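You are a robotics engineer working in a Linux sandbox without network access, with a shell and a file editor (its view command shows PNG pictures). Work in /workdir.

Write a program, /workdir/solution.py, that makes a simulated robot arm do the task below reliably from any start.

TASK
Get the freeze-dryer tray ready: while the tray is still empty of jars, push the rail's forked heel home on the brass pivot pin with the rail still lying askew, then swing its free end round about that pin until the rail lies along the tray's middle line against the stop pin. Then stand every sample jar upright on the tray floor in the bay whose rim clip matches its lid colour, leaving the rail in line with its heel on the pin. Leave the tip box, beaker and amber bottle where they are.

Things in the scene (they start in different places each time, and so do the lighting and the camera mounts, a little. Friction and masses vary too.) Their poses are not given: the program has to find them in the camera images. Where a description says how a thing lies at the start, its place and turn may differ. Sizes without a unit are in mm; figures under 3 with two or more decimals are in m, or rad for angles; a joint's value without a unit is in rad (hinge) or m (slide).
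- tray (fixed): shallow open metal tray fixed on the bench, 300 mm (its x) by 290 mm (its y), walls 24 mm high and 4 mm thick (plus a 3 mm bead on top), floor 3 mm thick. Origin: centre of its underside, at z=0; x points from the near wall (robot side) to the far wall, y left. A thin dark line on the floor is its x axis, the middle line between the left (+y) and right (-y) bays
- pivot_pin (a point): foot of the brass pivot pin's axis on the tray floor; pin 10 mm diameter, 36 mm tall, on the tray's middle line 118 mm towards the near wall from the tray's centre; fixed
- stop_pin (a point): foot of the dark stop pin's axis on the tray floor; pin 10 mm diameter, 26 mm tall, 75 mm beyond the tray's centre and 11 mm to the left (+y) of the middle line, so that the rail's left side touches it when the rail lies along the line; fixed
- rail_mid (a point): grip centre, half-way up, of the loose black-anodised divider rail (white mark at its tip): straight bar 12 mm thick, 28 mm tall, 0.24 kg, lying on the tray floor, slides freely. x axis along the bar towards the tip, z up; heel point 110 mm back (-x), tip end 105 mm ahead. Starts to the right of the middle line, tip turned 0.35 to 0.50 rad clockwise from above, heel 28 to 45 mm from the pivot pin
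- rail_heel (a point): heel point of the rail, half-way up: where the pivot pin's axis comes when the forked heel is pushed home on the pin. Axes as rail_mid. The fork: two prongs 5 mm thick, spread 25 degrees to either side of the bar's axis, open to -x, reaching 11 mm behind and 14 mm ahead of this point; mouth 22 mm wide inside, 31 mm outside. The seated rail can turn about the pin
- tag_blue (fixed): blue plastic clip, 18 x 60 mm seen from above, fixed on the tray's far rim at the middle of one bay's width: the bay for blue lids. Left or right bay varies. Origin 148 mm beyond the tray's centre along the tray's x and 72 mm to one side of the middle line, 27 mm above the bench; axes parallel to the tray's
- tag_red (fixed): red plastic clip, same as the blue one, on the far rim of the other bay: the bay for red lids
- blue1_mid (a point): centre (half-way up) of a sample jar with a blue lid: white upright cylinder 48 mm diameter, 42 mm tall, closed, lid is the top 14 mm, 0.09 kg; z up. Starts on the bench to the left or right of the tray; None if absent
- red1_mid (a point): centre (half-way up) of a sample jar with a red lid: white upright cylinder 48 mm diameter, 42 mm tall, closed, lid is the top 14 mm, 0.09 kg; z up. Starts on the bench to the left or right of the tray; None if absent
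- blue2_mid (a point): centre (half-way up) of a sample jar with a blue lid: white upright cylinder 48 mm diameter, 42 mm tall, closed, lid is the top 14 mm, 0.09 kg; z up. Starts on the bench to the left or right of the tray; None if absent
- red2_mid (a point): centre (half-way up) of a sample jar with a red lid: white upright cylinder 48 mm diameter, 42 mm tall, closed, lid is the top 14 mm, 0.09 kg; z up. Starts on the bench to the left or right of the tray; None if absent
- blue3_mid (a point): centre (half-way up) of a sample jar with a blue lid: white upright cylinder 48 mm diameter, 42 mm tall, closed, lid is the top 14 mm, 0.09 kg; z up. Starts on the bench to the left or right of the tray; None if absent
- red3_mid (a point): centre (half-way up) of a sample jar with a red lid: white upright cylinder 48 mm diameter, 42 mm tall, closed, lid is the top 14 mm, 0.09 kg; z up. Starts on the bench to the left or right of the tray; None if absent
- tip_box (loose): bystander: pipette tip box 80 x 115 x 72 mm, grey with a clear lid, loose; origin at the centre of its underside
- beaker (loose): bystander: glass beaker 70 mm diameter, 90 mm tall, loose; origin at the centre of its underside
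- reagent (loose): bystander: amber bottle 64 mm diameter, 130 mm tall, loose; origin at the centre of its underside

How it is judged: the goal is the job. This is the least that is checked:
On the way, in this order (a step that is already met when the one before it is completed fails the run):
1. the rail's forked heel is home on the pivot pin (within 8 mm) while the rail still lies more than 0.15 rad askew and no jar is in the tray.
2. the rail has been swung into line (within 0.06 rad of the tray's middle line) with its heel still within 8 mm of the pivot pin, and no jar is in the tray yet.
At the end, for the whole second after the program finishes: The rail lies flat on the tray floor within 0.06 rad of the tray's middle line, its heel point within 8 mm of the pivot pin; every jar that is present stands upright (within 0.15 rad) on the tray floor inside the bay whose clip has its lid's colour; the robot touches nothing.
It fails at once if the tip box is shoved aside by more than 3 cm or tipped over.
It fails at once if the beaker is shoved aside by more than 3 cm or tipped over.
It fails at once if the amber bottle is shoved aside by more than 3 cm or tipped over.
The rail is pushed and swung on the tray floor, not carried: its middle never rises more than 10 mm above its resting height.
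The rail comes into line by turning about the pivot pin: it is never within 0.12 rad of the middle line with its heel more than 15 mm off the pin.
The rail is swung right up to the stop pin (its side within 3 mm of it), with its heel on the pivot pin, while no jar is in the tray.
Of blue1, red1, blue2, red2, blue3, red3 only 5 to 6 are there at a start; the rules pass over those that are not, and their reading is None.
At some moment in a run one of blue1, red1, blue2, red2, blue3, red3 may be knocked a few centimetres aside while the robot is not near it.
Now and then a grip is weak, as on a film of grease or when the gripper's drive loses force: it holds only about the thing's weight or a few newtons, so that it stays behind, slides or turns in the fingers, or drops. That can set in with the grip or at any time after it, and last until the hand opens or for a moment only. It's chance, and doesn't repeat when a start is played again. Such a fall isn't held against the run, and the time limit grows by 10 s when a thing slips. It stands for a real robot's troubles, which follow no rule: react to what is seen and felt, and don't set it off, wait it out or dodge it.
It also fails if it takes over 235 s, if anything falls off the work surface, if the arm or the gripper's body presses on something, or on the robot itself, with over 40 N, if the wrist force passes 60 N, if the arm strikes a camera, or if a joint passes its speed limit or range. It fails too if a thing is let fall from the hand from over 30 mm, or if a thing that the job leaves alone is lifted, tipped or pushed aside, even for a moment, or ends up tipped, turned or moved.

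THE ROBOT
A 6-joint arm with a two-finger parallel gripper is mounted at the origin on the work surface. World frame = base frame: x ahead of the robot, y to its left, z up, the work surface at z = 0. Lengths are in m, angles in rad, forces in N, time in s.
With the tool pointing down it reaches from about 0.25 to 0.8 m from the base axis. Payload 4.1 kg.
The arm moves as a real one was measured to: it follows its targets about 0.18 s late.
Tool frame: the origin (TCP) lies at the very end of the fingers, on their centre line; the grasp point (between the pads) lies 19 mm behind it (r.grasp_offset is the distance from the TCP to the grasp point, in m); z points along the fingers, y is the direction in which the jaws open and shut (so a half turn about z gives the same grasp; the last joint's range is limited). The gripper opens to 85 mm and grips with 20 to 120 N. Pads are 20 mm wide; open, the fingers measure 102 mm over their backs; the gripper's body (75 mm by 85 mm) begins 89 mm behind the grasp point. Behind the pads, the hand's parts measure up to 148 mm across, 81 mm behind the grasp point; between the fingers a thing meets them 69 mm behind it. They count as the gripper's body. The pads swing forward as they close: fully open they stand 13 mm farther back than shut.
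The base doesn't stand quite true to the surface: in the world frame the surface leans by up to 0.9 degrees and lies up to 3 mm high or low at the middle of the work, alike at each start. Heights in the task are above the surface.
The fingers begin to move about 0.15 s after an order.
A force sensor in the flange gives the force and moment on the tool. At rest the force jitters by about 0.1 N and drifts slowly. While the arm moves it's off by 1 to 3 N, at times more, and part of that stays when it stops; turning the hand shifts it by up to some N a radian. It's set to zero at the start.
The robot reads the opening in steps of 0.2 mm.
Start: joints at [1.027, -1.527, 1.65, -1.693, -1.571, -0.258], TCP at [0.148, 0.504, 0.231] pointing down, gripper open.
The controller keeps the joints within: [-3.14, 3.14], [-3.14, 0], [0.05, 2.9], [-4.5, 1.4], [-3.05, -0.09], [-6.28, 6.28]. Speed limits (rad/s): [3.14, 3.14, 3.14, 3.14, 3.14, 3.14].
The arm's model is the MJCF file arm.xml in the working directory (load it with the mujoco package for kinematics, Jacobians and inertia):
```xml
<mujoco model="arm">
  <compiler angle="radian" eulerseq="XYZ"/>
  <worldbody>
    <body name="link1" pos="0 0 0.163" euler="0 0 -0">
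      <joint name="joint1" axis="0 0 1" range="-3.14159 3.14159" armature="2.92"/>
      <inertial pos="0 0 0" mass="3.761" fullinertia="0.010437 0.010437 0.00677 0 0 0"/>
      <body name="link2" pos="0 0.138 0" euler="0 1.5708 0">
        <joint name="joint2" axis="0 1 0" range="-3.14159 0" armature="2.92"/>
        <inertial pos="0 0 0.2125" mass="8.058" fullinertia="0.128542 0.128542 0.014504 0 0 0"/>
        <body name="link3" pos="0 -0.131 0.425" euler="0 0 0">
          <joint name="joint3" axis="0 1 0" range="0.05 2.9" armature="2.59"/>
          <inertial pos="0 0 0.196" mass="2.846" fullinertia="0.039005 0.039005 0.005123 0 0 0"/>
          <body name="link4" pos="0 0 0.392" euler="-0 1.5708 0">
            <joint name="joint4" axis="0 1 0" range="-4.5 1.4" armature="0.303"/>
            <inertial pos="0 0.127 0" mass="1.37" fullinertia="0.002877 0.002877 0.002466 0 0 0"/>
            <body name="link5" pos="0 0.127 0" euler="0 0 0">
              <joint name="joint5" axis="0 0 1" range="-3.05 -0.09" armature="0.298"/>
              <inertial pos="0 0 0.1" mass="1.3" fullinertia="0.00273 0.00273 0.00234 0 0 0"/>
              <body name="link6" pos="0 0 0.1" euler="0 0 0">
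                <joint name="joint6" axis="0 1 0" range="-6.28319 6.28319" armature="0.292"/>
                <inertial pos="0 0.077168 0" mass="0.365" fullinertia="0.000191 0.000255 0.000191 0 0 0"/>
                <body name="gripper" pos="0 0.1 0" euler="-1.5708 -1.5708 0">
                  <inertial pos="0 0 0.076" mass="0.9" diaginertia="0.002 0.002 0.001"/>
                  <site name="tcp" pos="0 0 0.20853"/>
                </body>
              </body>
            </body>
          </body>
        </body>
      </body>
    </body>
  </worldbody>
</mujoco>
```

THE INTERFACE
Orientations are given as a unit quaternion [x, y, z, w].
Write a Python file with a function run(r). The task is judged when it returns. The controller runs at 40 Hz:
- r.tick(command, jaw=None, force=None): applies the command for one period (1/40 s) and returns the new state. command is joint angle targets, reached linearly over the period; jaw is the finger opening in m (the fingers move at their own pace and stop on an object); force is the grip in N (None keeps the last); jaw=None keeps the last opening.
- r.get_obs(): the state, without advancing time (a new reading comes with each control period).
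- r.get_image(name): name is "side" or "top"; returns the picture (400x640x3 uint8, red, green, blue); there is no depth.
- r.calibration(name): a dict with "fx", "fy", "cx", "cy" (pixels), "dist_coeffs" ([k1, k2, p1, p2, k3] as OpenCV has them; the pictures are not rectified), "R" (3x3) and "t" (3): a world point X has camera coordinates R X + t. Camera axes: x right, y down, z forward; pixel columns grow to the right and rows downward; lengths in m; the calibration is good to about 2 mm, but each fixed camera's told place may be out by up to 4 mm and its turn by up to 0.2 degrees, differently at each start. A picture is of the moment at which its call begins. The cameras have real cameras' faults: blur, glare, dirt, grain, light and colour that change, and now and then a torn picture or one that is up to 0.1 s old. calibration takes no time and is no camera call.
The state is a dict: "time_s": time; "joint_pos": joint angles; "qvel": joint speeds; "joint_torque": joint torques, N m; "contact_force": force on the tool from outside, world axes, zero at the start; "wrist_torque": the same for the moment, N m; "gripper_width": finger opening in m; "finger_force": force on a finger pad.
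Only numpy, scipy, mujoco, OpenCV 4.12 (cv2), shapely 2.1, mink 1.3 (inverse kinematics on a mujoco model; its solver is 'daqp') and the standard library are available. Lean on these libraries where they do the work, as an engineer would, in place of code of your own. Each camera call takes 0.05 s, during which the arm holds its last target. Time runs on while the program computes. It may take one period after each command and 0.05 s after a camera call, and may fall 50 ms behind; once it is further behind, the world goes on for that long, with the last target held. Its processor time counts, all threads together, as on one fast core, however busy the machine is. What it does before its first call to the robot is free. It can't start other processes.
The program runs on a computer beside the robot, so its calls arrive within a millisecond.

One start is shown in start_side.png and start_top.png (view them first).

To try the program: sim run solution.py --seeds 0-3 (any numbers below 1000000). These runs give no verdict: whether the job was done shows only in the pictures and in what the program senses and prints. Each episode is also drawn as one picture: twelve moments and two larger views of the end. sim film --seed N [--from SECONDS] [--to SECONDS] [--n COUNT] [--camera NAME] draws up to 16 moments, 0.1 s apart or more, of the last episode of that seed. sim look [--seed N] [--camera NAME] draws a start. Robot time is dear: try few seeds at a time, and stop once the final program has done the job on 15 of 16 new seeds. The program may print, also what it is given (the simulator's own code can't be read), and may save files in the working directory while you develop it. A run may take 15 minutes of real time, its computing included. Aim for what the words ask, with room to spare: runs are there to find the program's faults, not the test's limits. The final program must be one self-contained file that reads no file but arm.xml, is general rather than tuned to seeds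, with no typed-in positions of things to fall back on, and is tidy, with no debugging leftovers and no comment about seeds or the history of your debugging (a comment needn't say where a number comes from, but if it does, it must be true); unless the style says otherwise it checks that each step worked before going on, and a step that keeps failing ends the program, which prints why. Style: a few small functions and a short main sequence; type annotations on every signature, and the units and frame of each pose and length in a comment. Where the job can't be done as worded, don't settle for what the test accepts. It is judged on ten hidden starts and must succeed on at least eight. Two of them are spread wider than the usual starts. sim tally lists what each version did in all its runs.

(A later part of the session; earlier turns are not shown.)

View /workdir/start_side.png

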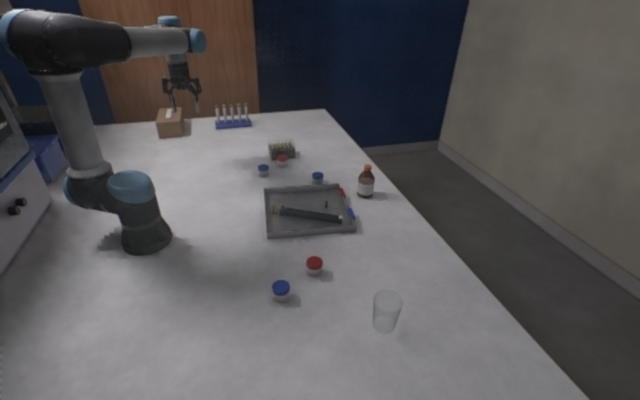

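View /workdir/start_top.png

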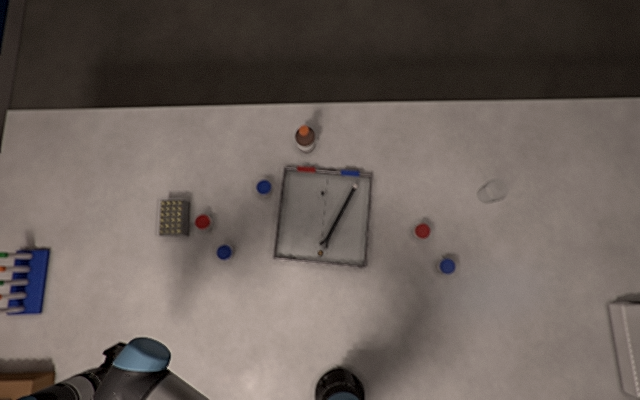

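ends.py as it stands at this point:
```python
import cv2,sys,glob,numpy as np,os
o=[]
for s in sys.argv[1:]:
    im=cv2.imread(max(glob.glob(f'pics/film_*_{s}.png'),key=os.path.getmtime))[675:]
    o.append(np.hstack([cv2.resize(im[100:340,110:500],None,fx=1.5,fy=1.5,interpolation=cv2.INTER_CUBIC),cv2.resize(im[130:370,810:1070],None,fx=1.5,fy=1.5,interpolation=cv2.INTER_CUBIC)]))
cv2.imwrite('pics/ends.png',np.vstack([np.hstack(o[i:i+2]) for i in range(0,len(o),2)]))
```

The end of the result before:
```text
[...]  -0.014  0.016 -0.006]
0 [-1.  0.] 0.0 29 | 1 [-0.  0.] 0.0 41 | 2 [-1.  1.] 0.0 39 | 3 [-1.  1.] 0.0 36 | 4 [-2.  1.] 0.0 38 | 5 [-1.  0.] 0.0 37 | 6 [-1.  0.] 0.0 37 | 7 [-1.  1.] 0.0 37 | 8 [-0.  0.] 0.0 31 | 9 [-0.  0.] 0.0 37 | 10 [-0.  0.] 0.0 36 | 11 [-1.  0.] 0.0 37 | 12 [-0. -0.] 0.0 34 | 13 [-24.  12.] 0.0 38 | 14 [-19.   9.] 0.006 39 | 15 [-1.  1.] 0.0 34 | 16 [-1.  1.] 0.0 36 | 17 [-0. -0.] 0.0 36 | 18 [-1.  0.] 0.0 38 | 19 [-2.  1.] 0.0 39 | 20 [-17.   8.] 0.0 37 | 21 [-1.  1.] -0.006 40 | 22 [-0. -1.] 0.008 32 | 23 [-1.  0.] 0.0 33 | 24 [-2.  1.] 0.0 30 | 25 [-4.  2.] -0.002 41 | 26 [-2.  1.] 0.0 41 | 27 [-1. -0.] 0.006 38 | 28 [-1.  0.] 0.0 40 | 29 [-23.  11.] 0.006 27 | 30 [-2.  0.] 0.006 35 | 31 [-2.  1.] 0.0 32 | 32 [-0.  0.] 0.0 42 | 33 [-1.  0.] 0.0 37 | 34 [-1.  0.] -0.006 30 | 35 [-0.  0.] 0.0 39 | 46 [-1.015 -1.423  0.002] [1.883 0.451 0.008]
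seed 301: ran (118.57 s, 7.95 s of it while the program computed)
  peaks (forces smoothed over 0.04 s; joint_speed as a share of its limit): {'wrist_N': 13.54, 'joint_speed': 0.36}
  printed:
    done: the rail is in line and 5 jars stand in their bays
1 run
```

```bash
cd /workdir; md5sum solution.py; sim run solution.py --seeds 400-403 | grep -v -e drawn -e printed; sim run solution.py --seeds 404-407| grep -v -e drawn -e printed; python3 ends.py 400 401 402 403 404 405 406 407
```

View /workdir/pics/ends.png

```text
a235f08f51729a0eeb16f0fba97439a7  solution.py
seed 400: ran (136.92 s, 8.02 s of it while the program computed)
  peaks (forces smoothed over 0.04 s; joint_speed as a share of its limit): {'wrist_N': 13.58, 'joint_speed': 0.48}
    done: the rail is in line and 6 jars stand in their bays
seed 401: ran (116.52 s, 7.45 s of it while the program computed)
  peaks (forces smoothed over 0.04 s; joint_speed as a share of its limit): {'wrist_N': 12.95, 'joint_speed': 0.56}
    done: the rail is in line and 5 jars stand in their bays
seed 402: ran (131.92 s, 7.92 s of it while the program computed)
  peaks (forces smoothed over 0.04 s; joint_speed as a share of its limit): {'wrist_N': 13.19, 'joint_speed': 0.5}
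    done: the rail is in line and 6 jars stand in their bays
seed 403: ran (140.52 s, 8.24 s of it while the program computed)
  peaks (forces smoothed over 0.04 s; joint_speed as a share of its limit): {'wrist_N': 12.69, 'joint_speed': 0.42}
    done: the rail is in line and 6 jars stand in their bays
4 run
seed 404: ran (128.77 s, 7.54 s of it while the program computed)
  peaks (forces smoothed over 0.04 s; joint_speed as a share of its limit): {'wrist_N': 12.2, 'joint_speed': 0.44}
    done: the rail is in line and 5 jars stand in their bays
seed 405: ran (127.91 s, 9.36 s of it while the program computed)
  peaks (forces smoothed over 0.04 s; joint_speed as a share of its limit): {'wrist_N': 12.39, 'joint_speed': 0.62}
    missed the jar
    done: the rail is in line and 5 jars stand in their bays
seed 406: ran (117.68 s, 7.01 s of it while the program computed)
  peaks (forces smoothed over 0.04 s; joint_speed as a share of its limit): {'wrist_N': 11.98, 'joint_speed': 0.42}
    done: the rail is in line and 5 jars stand in their bays
seed 407: ran (117.24 s, 7.09 s of it while the program computed)
  peaks (forces smoothed over 0.04 s; joint_speed as a share of its limit): {'wrist_N': 13.47, 'joint_speed': 0.38}
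    done: the rail is in line and 5 jars stand in their bays
4 run
```

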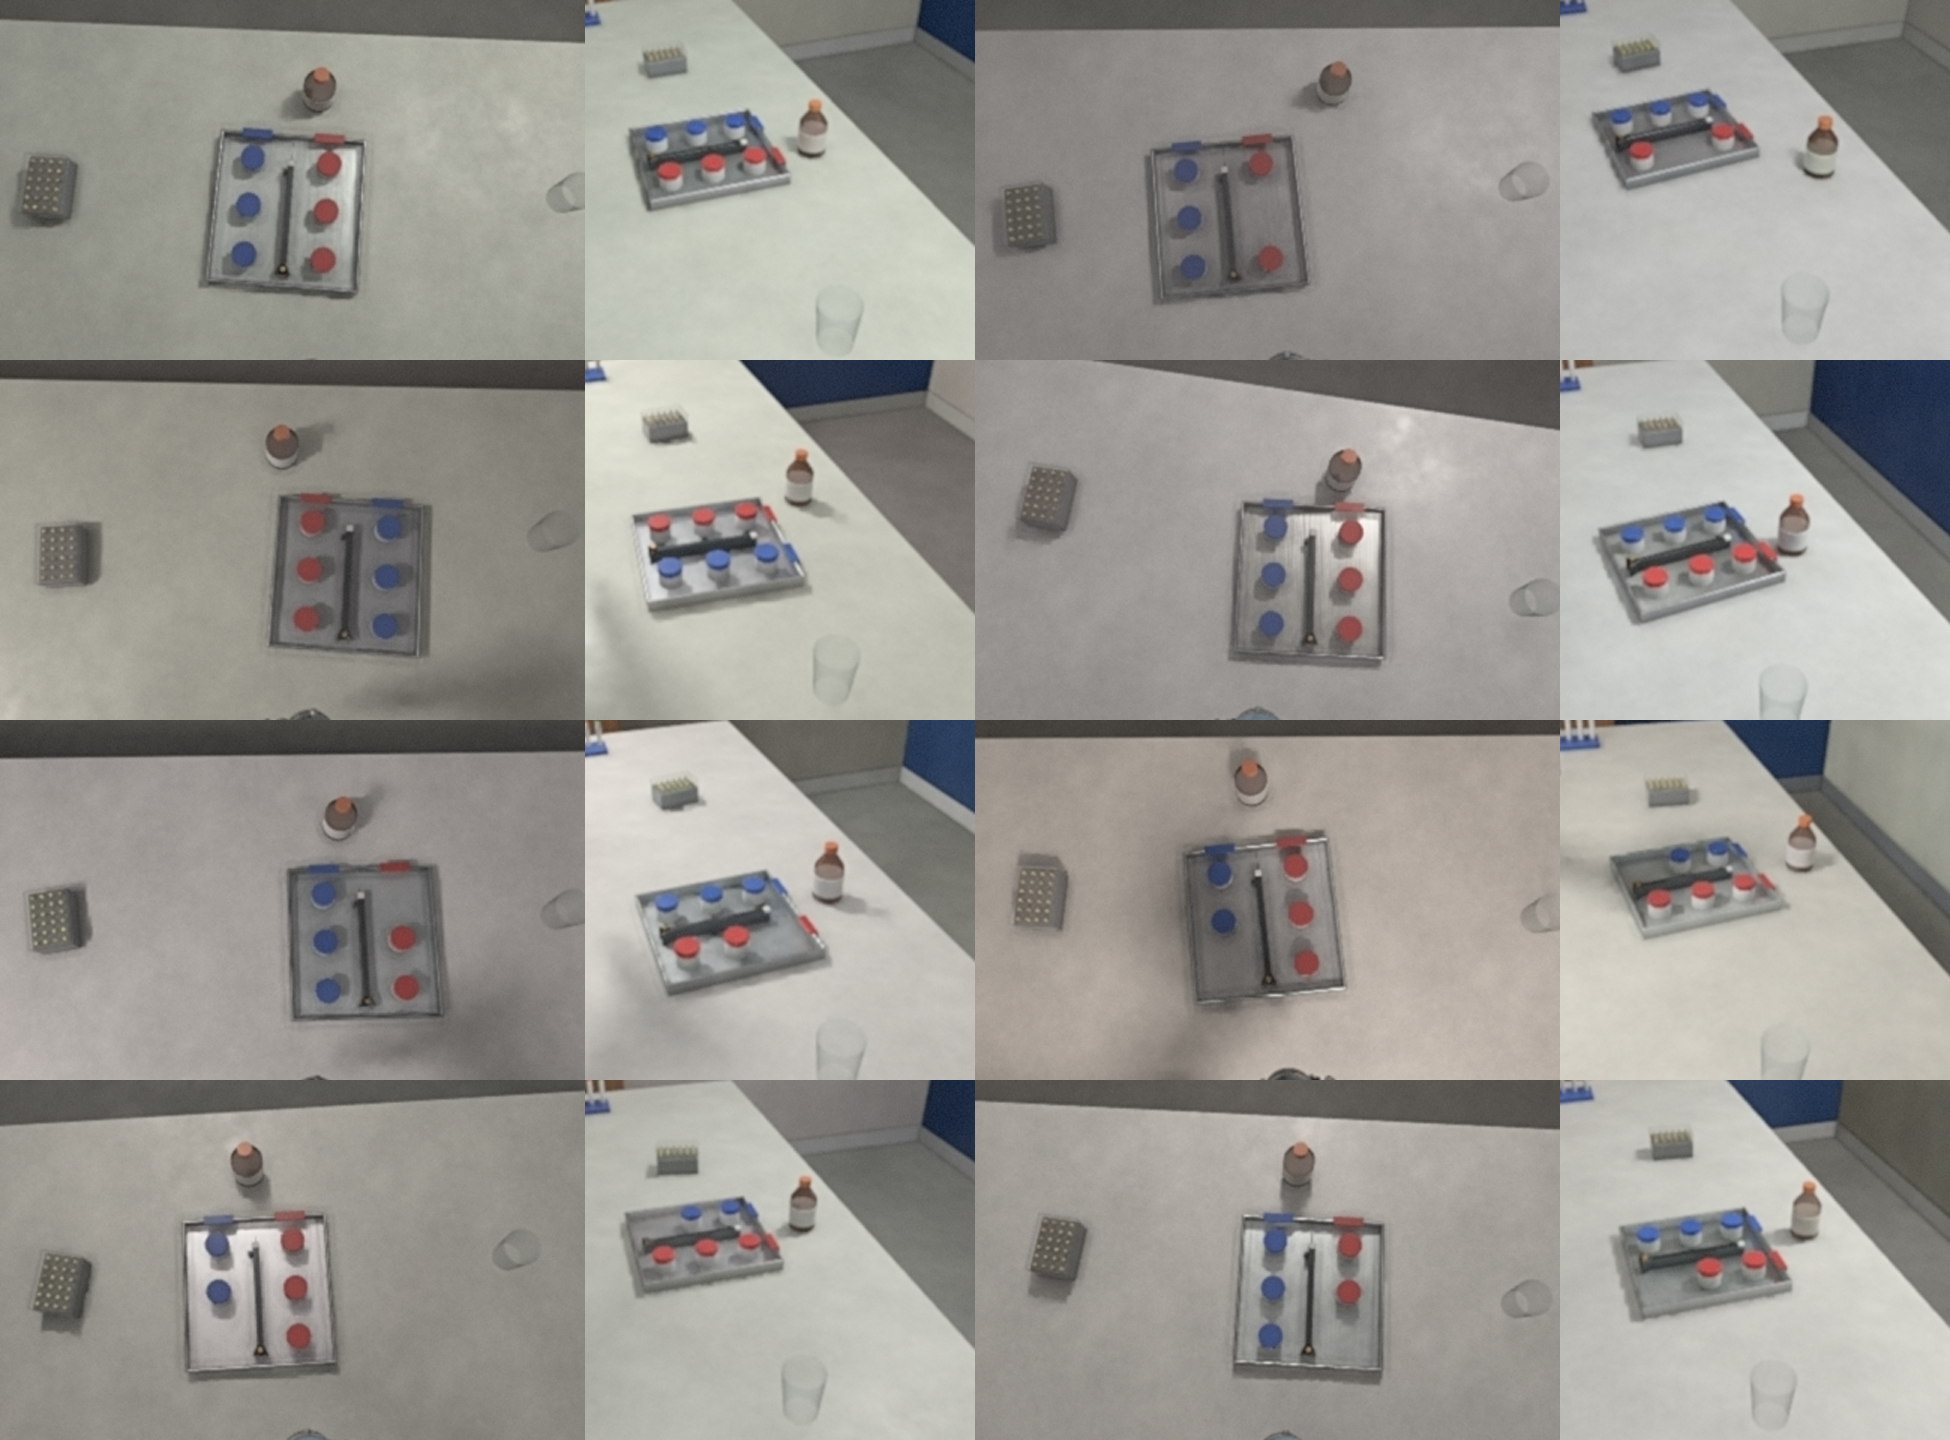

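```bash
cd /workdir; sim run solution.py --seeds 408-411 | grep -v -e drawn -e printed; sim run solution.py --seeds 412-415| grep -v -e drawn -e printed; python3 - <<'E'
import cv2,glob,os,numpy as np
o=[]
for s in range(400,416):
    im=cv2.imread(max(glob.glob(f'pics/film_*_{s}.png'),key=os.path.getmtime))[675:][90:420,50:550].copy();cv2.putText(im,str(s),(5,25),0,.8,(0,255,255),2);o.append(im)
cv2.imwrite('pics/ends.png',np.vstack([np.hstack(o[i:i+4]) for i in range(0,16,4)]))
E
sim film --seed 405 --from 44 --to 127 --n 16 --camera top; sim film --seed 404 --from 44 --to 127 --n 16 --camera top; sim tally | tail -4
```

View /workdir/pics/ends.png

```text
seed 408: ran (118.89 s, 7.62 s of it while the program computed)
  peaks (forces smoothed over 0.04 s; joint_speed as a share of its limit): {'wrist_N': 13.71, 'joint_speed': 0.52}
    done: the rail is in line and 5 jars stand in their bays
seed 409: ran (119.09 s, 7.72 s of it while the program computed)
  peaks (forces smoothed over 0.04 s; joint_speed as a share of its limit): {'wrist_N': 12.81, 'joint_speed': 0.45}
    done: the rail is in line and 5 jars stand in their bays
seed 410: ran (120.09 s, 6.94 s of it while the program computed)
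  peaks (forces smoothed over 0.04 s; joint_speed as a share of its limit): {'wrist_N': 16.27, 'joint_speed': 0.36}
    done: the rail is in line and 5 jars stand in their bays
seed 411: ran (116.97 s, 7.42 s of it while the program computed)
  peaks (forces smoothed over 0.04 s; joint_speed as a share of its limit): {'wrist_N': 12.98, 'joint_speed': 0.42}
    done: the rail is in line and 5 jars stand in their bays
4 run
seed 412: ran (116.33 s, 7.36 s of it while the program computed)
  peaks (forces smoothed over 0.04 s; joint_speed as a share of its limit): {'wrist_N': 13.42, 'joint_speed': 0.52}
    done: the rail is in line and 5 jars stand in their bays
seed 413: ran (132.42 s, 8.35 s of it while the program computed)
  peaks (forces smoothed over 0.04 s; joint_speed as a share of its limit): {'wrist_N': 13.68, 'joint_speed': 0.49}
    done: the rail is in line and 6 jars stand in their bays
seed 414: ran (131.14 s, 7.87 s of it while the program computed)
  peaks (forces smoothed over 0.04 s; joint_speed as a share of its limit): {'wrist_N': 11.46, 'joint_speed': 0.55}
    lost the jar
    done: the rail is in line and 5 jars stand in their bays
seed 415: ran (133.42 s, 8.1 s of it while the program computed)
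  peaks (forces smoothed over 0.04 s; joint_speed as a share of its limit): {'wrist_N': 13.81, 'joint_speed': 0.36}
    done: the rail is in line and 6 jars stand in their bays
4 run
picture: /workdir/pics/part_2_405.png
picture: /workdir/pics/part_3_404.png
version 12, x.py: 1 runs, on seeds 8; peak wrist force 14 N, highest fall 2 mm, largest shift of a thing to be left alone 0 mm
version 13, solution.py: 9 runs, on seeds 204,300-307; peak wrist force 28 N, highest fall 0 mm, largest shift of a thing to be left alone 0 mm
version 14, x.py: 1 runs, on seeds 301; peak wrist force 16 N, highest fall 0 mm, largest shift of a thing to be left alone 0 mm
version 15, solution.py as it stands: 17 runs, on seeds 301,400-415; peak wrist force 16 N, highest fall 0 mm, largest shift of a thing to be left alone 0 mm
```

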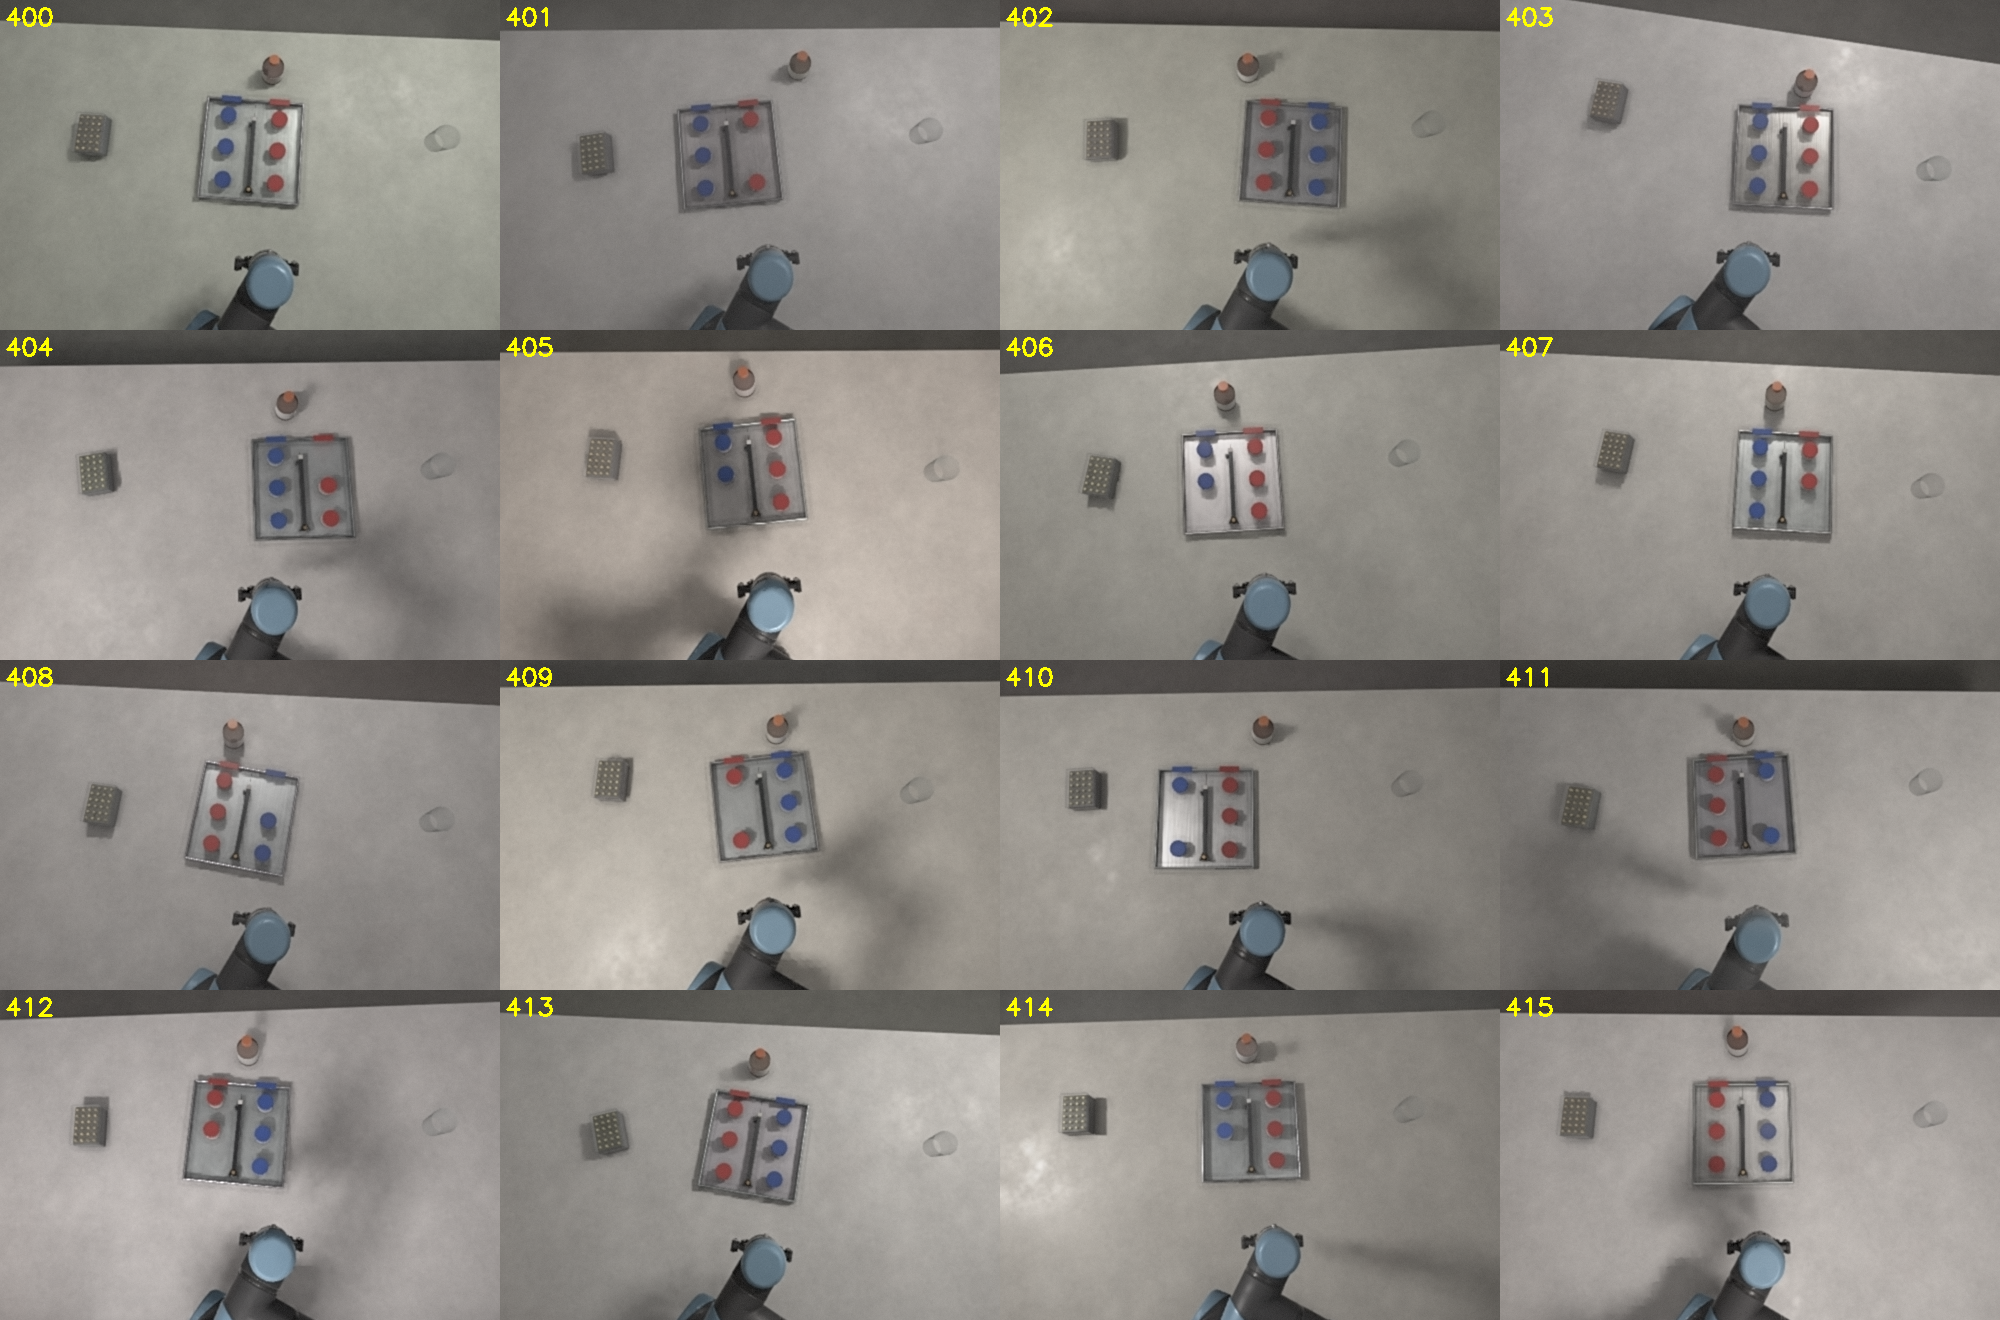

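View /workdir/pics/part_2_405.png

View /workdir/pics/part_3_404.png

```bash
cd /workdir; mkdir -p dev; for f in *.py log.npy data logs; do [ $f != solution.py ] && mv $f dev/; done; rm -rf __pycache__; md5sum solution.py; wc -l solution.py; grep -n -i -E "seed|debug|DBG|open\(" solution.py; ls
```

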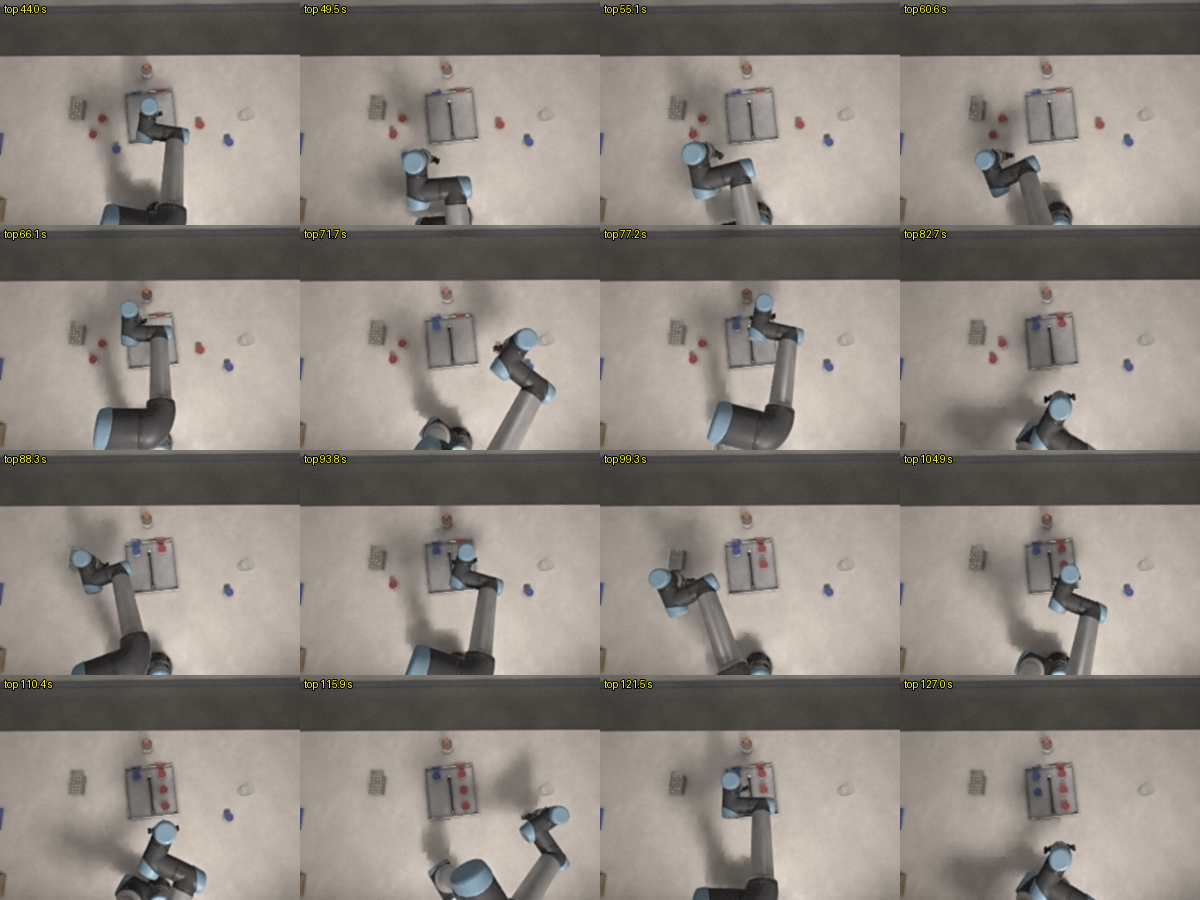

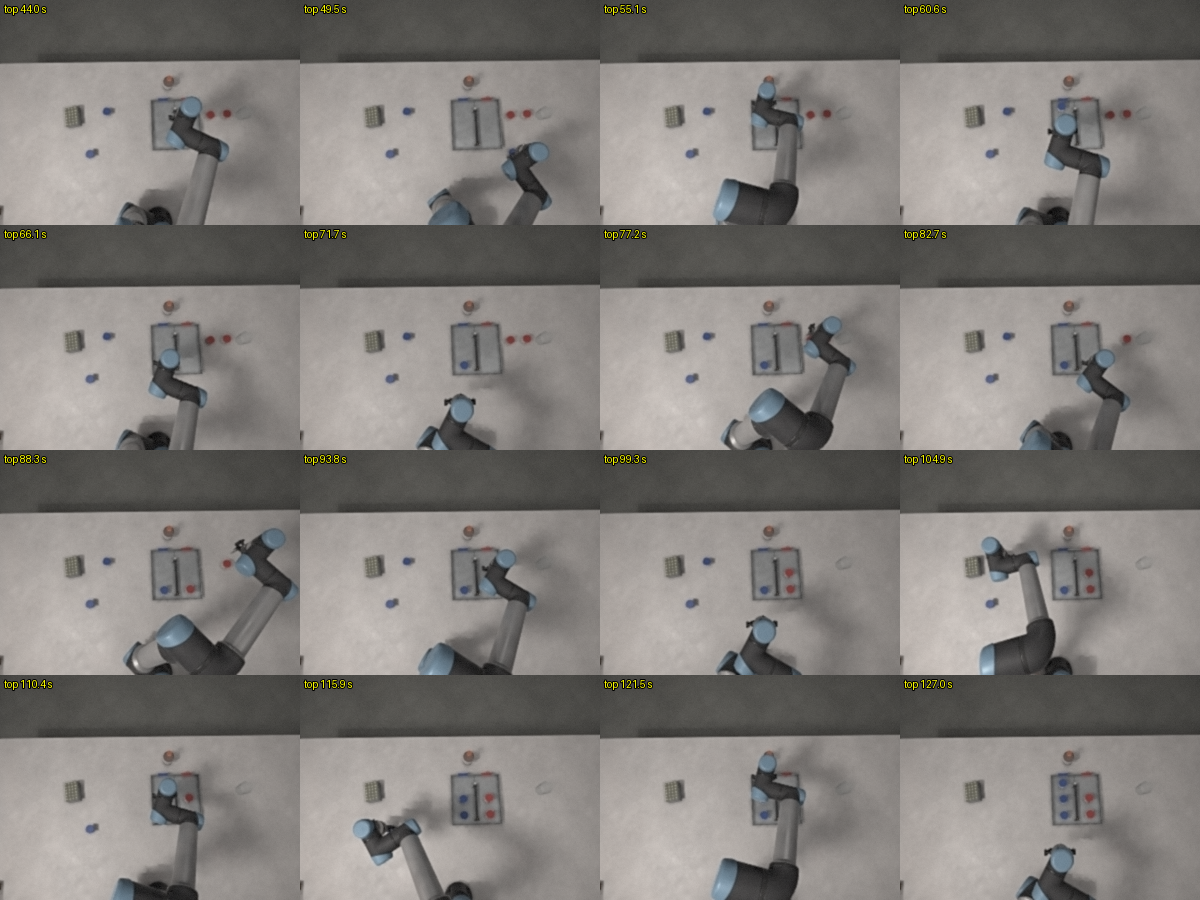

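```text
a235f08f51729a0eeb16f0fba97439a7  solution.py
914 solution.py
arm.xml
dev
pics
solution.py
start_side.png
start_top.png
```

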